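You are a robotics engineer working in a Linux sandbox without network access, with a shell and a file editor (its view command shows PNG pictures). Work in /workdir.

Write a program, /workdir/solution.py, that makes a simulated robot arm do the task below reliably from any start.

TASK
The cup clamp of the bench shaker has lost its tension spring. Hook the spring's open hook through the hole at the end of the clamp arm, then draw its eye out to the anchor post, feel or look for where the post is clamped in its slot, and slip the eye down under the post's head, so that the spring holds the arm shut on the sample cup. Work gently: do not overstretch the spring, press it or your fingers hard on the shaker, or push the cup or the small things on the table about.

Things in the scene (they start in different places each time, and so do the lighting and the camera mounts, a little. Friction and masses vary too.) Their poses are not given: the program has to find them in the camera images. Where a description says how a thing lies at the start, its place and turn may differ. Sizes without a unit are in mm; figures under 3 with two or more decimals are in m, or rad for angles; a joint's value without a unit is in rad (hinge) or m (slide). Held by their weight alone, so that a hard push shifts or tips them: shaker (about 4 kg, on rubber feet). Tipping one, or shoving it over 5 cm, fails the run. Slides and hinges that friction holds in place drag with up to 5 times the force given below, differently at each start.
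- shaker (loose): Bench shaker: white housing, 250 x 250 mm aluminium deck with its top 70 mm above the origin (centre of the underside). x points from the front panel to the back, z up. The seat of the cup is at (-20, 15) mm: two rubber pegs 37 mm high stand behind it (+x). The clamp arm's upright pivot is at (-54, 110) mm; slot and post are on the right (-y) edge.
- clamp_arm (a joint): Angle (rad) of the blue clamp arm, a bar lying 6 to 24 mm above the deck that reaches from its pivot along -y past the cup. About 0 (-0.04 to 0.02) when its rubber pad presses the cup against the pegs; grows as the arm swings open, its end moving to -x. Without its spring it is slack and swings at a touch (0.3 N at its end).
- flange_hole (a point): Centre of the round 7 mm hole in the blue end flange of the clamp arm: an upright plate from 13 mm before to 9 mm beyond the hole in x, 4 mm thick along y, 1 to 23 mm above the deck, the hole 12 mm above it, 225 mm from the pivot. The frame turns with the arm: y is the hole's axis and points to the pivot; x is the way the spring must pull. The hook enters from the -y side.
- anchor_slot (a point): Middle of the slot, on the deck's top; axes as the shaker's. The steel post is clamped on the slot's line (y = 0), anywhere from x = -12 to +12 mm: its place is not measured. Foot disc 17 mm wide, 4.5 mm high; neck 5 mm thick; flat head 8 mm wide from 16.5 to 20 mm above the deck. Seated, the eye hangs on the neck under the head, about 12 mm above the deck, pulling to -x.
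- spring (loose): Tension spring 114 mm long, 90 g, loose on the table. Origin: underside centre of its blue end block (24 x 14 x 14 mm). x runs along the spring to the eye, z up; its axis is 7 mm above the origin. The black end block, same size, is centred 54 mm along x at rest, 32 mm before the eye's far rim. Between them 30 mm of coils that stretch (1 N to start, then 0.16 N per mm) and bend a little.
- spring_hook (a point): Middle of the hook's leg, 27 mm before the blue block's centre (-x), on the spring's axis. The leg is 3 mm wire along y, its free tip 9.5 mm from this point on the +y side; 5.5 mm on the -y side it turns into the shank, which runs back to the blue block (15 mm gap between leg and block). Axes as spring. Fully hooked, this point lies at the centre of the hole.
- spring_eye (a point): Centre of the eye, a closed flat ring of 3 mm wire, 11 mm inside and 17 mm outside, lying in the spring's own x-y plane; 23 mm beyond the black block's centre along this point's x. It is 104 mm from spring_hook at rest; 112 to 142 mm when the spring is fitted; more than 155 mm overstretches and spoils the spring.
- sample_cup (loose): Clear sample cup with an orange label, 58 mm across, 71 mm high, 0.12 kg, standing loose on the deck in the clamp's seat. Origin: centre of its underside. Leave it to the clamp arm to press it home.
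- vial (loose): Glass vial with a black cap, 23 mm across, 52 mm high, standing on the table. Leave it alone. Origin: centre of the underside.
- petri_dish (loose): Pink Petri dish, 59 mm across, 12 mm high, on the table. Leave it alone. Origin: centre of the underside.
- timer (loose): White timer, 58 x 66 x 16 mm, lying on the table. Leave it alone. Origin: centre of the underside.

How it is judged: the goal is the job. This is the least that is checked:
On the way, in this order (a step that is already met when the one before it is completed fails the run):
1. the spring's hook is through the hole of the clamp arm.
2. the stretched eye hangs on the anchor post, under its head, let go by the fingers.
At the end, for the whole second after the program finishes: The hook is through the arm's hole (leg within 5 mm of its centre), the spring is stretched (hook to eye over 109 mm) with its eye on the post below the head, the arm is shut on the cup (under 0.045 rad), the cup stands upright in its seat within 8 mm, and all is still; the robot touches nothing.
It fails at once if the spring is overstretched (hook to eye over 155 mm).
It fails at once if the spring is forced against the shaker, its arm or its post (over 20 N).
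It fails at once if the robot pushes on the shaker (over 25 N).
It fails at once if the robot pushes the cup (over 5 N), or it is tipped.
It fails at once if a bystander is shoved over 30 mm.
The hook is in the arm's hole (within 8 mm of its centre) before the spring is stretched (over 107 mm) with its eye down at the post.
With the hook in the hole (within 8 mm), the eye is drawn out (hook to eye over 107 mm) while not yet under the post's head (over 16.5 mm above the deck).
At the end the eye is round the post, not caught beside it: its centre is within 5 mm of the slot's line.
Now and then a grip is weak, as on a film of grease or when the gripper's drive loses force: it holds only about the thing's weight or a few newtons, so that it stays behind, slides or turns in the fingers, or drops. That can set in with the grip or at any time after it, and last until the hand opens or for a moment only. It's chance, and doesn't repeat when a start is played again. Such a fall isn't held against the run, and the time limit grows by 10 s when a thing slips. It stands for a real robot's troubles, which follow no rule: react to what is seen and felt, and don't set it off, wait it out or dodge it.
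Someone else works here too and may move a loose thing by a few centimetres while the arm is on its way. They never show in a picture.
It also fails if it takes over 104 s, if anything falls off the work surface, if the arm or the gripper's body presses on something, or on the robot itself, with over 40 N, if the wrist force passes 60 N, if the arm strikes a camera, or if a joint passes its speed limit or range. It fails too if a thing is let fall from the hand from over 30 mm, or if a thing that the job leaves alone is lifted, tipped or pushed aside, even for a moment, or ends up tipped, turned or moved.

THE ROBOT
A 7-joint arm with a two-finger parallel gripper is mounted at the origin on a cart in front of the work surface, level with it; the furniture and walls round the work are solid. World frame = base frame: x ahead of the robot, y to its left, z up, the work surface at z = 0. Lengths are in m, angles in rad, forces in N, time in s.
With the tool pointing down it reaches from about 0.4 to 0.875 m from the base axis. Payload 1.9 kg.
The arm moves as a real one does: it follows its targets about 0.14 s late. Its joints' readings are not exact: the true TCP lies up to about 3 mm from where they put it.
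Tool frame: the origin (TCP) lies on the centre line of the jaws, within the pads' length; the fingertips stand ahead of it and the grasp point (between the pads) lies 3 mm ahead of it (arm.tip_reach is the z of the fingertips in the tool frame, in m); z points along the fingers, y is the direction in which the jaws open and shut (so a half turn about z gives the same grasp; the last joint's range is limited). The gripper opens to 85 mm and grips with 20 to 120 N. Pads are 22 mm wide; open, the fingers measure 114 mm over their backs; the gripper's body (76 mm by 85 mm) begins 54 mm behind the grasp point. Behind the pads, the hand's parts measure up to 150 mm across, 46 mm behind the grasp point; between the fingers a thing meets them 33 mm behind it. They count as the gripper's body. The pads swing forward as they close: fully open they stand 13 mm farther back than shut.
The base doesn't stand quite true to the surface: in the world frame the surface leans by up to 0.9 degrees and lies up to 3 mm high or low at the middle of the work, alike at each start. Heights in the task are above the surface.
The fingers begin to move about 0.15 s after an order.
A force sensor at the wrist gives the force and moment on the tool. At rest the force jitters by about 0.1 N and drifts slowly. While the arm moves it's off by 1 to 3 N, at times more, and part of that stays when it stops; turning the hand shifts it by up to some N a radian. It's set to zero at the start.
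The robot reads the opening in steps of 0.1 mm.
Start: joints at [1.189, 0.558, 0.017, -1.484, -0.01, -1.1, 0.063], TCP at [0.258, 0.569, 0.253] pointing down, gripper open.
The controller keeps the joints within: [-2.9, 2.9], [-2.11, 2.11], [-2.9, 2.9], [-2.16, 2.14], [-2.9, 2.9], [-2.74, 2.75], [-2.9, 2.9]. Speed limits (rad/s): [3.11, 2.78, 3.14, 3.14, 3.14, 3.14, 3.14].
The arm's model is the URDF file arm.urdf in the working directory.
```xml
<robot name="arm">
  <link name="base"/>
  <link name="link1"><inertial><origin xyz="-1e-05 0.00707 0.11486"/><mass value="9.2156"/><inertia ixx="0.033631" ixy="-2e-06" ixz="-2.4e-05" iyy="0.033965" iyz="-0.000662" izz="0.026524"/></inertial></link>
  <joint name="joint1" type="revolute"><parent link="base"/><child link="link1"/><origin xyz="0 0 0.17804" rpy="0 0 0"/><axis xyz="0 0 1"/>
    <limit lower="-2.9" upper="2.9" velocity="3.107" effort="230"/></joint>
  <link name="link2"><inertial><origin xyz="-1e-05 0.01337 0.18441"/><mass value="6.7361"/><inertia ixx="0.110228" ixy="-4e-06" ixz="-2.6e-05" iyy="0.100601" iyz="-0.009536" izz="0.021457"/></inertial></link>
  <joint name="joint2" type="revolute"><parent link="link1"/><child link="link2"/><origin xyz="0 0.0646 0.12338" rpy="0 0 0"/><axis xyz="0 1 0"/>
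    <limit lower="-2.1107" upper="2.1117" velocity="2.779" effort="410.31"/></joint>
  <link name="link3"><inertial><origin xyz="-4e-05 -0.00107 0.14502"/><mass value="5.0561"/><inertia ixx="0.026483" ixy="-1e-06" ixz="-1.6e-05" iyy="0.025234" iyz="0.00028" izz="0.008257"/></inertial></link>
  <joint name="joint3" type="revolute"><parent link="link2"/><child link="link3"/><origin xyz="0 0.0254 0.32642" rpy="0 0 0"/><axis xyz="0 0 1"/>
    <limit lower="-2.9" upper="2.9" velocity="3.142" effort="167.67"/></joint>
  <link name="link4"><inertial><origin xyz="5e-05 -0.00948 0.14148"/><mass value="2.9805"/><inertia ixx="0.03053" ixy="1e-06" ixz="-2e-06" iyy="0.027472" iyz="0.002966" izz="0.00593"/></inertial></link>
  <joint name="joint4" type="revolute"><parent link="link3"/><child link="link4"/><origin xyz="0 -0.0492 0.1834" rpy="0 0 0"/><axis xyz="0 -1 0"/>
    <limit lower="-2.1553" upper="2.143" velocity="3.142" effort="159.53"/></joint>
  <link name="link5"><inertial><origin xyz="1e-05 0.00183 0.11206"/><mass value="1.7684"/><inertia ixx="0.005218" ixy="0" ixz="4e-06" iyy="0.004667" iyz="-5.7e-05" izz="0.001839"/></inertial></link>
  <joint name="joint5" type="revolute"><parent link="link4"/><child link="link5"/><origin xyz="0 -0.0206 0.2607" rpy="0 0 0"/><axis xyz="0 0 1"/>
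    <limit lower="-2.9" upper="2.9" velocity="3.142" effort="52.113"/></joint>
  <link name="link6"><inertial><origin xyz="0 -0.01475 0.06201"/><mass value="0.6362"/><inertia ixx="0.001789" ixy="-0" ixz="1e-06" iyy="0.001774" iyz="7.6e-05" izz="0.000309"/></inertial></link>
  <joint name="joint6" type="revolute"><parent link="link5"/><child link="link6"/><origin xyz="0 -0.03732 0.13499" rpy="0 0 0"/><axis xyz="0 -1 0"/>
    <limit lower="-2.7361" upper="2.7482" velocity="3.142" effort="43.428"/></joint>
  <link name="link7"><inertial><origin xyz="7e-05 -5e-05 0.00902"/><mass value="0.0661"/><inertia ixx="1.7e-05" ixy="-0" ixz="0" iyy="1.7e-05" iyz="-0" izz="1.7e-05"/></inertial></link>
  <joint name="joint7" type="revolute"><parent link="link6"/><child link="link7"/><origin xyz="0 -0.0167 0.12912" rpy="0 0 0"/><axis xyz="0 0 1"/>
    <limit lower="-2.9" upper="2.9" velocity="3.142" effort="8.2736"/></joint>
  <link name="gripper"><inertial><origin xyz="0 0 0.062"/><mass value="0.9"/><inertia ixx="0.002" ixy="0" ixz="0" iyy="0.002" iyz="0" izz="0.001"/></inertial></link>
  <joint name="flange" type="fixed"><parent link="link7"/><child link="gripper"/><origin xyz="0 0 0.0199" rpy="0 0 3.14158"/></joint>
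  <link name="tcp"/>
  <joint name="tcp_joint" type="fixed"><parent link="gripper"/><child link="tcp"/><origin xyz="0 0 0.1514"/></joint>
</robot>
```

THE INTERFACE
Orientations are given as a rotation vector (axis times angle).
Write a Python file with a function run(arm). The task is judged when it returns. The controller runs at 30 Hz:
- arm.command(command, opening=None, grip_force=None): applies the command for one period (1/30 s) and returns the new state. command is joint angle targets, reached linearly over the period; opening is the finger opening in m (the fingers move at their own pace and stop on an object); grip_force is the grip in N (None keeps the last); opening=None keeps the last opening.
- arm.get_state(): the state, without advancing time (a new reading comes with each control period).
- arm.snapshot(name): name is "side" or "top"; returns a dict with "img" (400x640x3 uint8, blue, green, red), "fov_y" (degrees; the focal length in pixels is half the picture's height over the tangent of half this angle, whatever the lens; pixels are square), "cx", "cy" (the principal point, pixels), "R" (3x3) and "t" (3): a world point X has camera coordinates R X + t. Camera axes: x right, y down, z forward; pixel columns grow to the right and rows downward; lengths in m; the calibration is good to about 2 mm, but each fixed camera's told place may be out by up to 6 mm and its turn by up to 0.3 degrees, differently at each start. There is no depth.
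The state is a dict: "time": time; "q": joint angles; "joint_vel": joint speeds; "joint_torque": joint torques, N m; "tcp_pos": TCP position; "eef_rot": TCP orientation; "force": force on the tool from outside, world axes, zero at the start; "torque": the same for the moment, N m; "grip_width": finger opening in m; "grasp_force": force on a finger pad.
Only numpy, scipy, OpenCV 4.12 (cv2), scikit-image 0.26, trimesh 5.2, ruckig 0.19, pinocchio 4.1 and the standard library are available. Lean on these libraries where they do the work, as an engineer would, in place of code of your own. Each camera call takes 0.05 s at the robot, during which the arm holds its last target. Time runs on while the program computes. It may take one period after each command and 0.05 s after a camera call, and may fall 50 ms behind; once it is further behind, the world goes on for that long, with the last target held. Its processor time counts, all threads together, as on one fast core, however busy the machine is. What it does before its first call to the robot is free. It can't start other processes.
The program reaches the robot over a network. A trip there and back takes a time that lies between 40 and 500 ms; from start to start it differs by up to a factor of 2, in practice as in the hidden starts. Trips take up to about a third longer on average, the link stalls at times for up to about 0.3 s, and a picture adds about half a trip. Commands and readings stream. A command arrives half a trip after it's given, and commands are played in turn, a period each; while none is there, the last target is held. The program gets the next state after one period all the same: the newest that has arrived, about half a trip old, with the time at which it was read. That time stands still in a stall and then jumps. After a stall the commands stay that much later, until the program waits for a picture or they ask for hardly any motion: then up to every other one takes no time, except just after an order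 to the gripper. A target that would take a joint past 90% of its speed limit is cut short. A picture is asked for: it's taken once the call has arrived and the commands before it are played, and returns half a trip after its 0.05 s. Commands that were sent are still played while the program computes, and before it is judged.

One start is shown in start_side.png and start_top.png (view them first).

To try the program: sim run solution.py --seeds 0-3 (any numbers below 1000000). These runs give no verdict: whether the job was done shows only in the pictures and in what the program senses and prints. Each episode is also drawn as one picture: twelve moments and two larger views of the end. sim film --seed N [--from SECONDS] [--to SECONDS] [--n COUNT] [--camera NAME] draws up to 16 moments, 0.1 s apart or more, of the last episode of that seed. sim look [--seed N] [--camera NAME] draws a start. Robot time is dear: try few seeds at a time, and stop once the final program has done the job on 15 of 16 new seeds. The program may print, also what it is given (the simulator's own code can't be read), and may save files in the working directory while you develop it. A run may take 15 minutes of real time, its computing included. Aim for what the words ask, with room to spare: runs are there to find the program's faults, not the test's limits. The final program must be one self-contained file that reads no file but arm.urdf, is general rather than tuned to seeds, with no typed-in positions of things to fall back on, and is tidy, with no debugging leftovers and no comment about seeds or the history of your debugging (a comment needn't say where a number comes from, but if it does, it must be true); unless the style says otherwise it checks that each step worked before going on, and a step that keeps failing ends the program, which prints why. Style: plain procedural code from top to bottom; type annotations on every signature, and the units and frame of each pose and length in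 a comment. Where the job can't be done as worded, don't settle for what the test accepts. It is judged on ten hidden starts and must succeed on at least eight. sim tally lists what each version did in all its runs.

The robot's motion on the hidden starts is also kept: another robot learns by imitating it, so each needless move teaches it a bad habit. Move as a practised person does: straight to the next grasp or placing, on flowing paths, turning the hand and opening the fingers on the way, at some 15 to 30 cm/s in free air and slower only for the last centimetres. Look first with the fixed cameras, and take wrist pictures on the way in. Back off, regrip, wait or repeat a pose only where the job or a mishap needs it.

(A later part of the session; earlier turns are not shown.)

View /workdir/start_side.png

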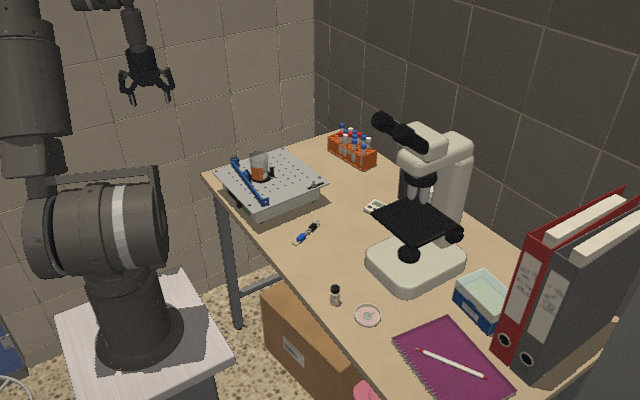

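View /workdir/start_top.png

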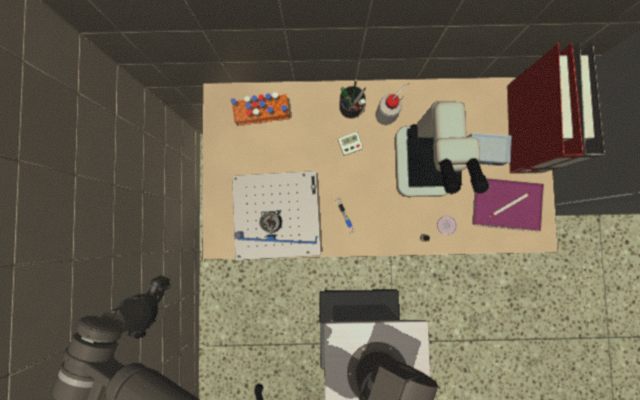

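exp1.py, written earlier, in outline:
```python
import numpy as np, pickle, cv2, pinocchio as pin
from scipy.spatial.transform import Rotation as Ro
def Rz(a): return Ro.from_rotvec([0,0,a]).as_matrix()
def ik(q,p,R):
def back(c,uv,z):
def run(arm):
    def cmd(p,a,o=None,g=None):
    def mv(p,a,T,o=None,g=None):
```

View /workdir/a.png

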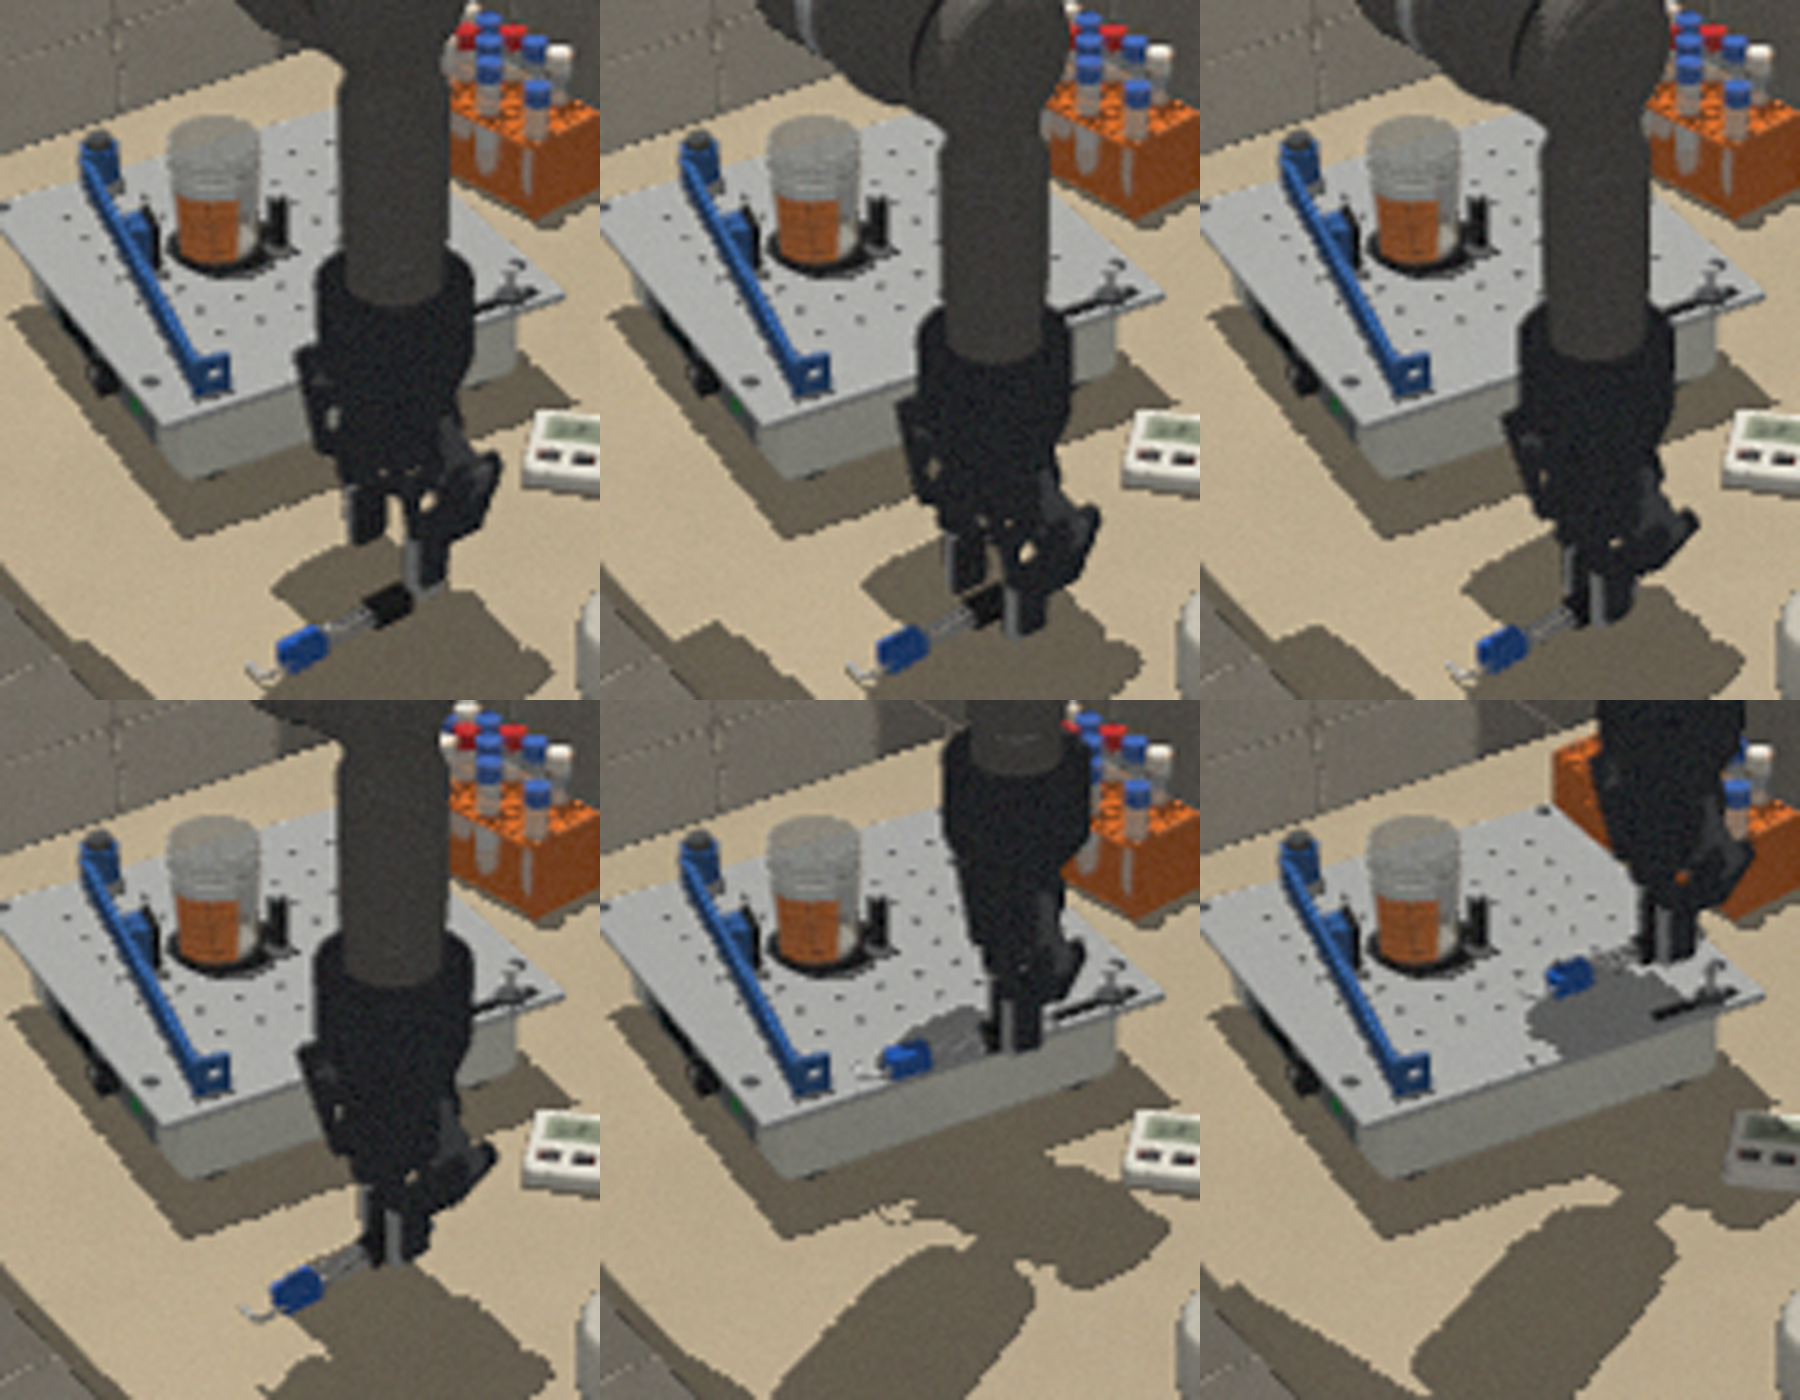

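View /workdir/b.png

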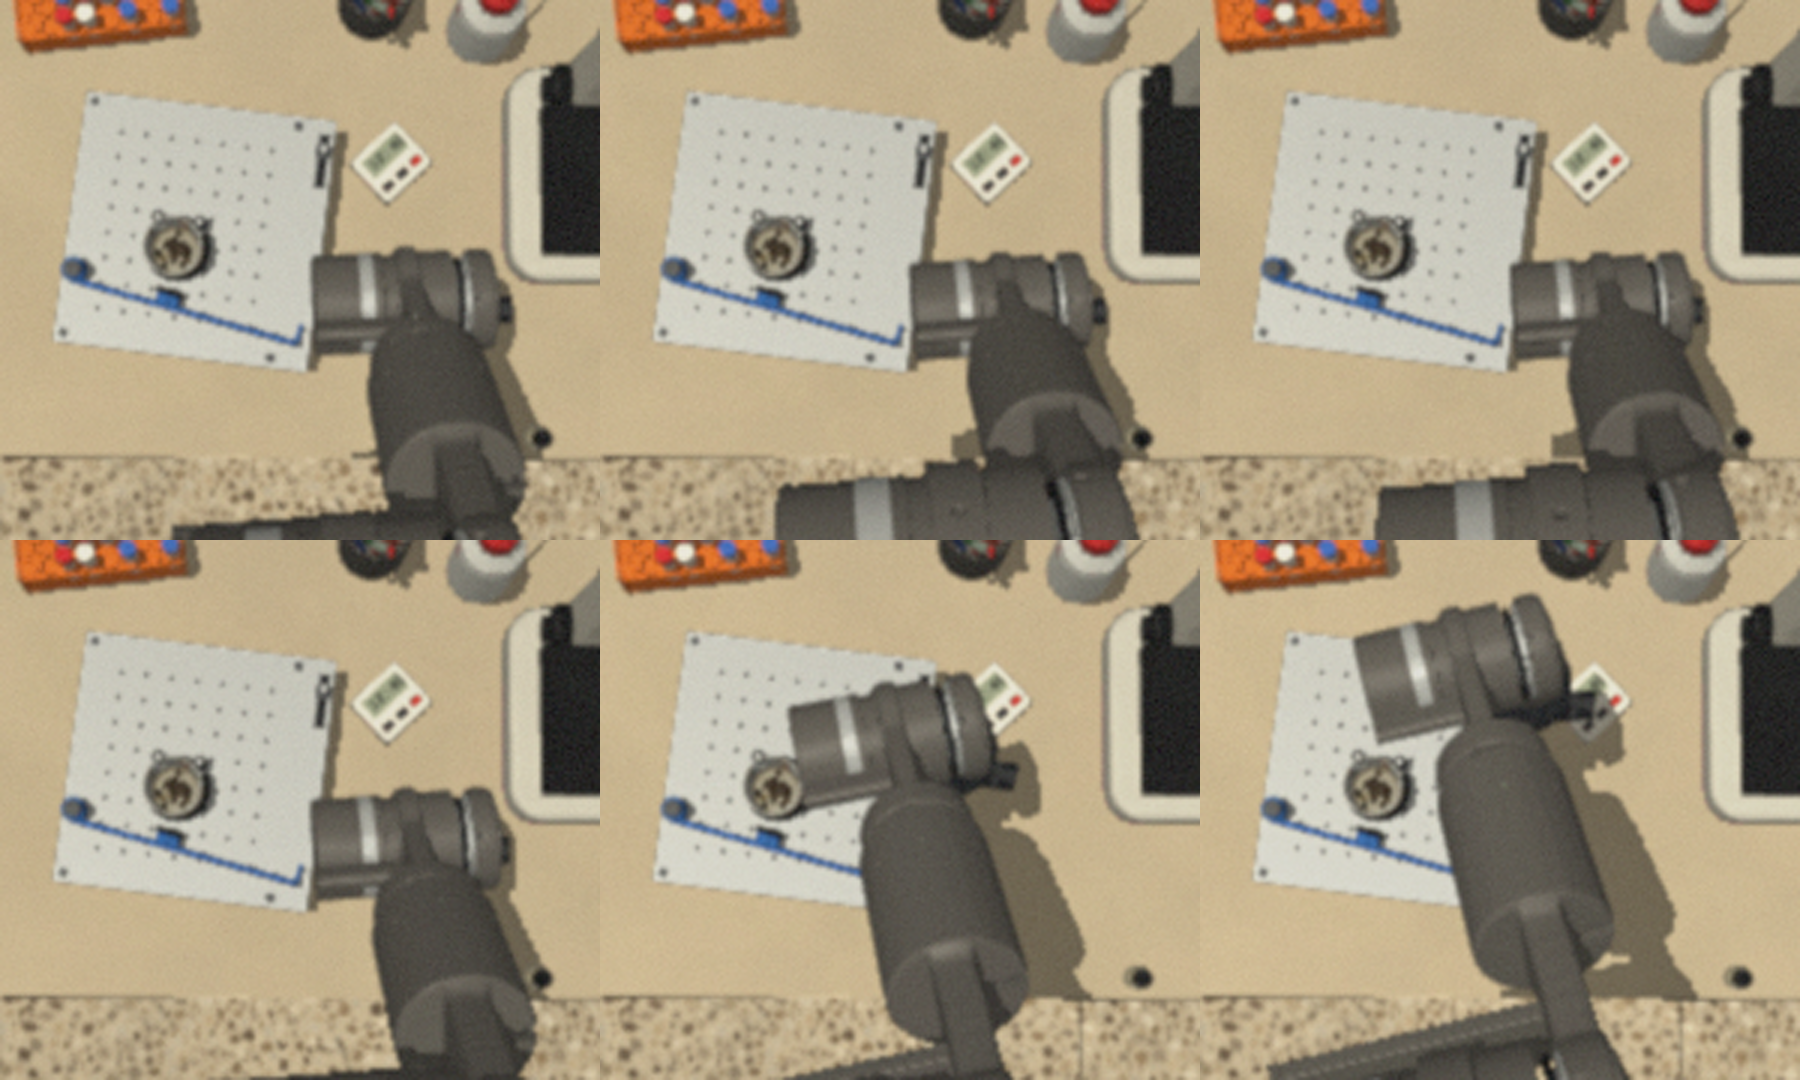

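```bash
cd /workdir; python -c "import matplotlib; print(matplotlib.__version__)"; cat > plot.py <<'E'
import cv2,numpy as np
COL=[(200,0,0),(0,150,0),(0,0,220),(0,160,200),(160,0,160),(0,0,0),(160,160,0)]
def plot(panels,fn,W=1800,H=200):
    ims=[]
    t0=min(np.min(c[0]) for _,cs in panels for c in cs); t1=max(np.max(c[0]) for _,cs in panels for c in cs)
    for name,cs in panels:
        im=np.full((H,W,3),255,np.uint8); lo=min(np.min(c[1]) for c in cs); hi=max(np.max(c[1]) for c in cs)+1e-9
        X=lambda t:60+(np.asarray(t)-t0)/(t1-t0)*(W-70); Y=lambda v:H-15-(np.asarray(v)-lo)/(hi-lo)*(H-30)
        for t in np.arange(np.ceil(t0),t1): cv2.line(im,(int(X(t)),0),(int(X(t)),H),(225,)*3); cv2.putText(im,'%d'%t,(int(X(t)),H-2),0,.4,(0,0,0))
        st=10**np.floor(np.log10((hi-lo)/2.5)); st*=1 if (hi-lo)/st<9 else 2 if (hi-lo)/st<16 else 5
        for v in np.arange(np.ceil(lo/st)*st,hi,st): cv2.line(im,(60,int(Y(v))),(W,int(Y(v))),(225,)*3); cv2.putText(im,'%.4g'%round(v,6),(2,int(Y(v))+4),0,.4,(0,0,0))
        for c,col in zip(cs,COL): cv2.polylines(im,[np.c_[X(c[0]),Y(c[1])].astype(np.int32)],False,col,1,cv2.LINE_AA)
        cv2.putText(im,name,(70,14),0,.5,(0,0,0)); im[-1]=0; ims.append(im)
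    cv2.imwrite(fn,np.vstack(ims))
E
cat > exp2.py <<'E'
import numpy as np, pickle
from exp1 import ik,Rz,Ro
def run(arm):
    log=[]; s=arm.get_state(); S=dict(q=s['q'].copy(),p=s['tcp_pos'].copy(),a=np.arctan2(*Ro.from_rotvec(s['eef_rot']).as_matrix()[1::-1,0]),s=s)
    def cmd(p,a):
        S['q']=ik(S['q'],p,Rz(a)@np.diag([1,-1,-1.])); S['p']=p; S['a']=a
        S['s']=arm.command(S['q']); log.append((p.copy(),S['q'].copy(),S['s']))
    def mv(p,a,T):
        p0,a0=S['p'],S['a']; n=int(T*30)
        for i in range(1,n+1):
            u=i/n; u=u**3*(10-15*u+6*u*u); cmd(p0+(np.array(p)-p0)*u,a0+(a-a0)*u)
    mv([.57,.14,.19],0,2.6); mv(S['p'],0,1.5)
    for d,T in (([0,0,-.02],1),([0,.015,0],1),([.05,0,0],1.2),([0,0,-.012],1),([0,0,.002],.4),([-.002,0,0],.4),([0,-.002,0],.4),([0,0,.03],1)):
        mv(S['p']+d,0,T); mv(S['p'],0,1.3)
    pickle.dump(log,open('data/e2.pkl','wb'))
E
sim run exp2.py --seeds 2; cat > v6.py <<'E'
import pickle,numpy as np
from plot import plot
log=pickle.load(open('data/e2.pkl','rb'))
t=np.array([s['time'] for _,_,s in log]); tc=np.arange(len(log))/30
P=np.array([l[0] for l in log]); Q=np.array([l[1] for l in log]); q=np.array([l[2]['q'] for l in log]); p=np.array([l[2]['tcp_pos'] for l in log]); tau=np.array([l[2]['joint_torque'] for l in log])
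I=lambda A,d:np.array([np.interp(t-d,tc,a) for a in A.T]).T
d=min(np.arange(0,.8,.005),key=lambda d:np.abs(I(Q,d)-q)[:90,0].mean()); print(d,np.median(tc-t))
m=t>2.5; e=(q-I(Q,d))*1e3; V=I(np.gradient(Q,axis=0)*30,d)
plot([('j%d err mrad, vel'%(j+1),[(t[m],e[m,j]),(t[m],np.clip(V[m,j]*50,-3,3))]) for j in (0,1,3,5,6)]+[('tcp err',[(t[m],(p-I(P,d))[m,k]*1e3) for k in range(3)])]+[('tau',[(t[m],tau[m,j]-tau[m,j].mean()) for j in (0,1,3)])],'a.png')
E
python v6.py
```

View /workdir/a.png

```text
seed 2: stopped at 0.00 s: the program stopped with an error, or used up its computing time (0.0 s)
  peaks (forces smoothed over 0.04 s; joint_speed as a share of its limit): {'wrist_N': 0.0, 'joint_speed': 0.0}
  printed:
    Traceback (most recent call last):
      File "/workdir/exp2.py", line 2, in <module>
        from exp1 import ik,Rz,Ro
    ModuleNotFoundError: No module named 'exp1'
1 run
Traceback (most recent call last):
  File "<string>", line 1, in <module>
    import matplotlib; print(matplotlib.__version__)
    ^^^^^^^^^^^^^^^^^
ModuleNotFoundError: No module named 'matplotlib'
Traceback (most recent call last):
  File "/workdir/v6.py", line 3, in <module>
    log=pickle.load(open('data/e2.pkl','rb'))
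                    ~~~~^^^^^^^^^^^^^^^^^^^^
FileNotFoundError: [Errno 2] No such file or directory: 'data/e2.pkl'
```

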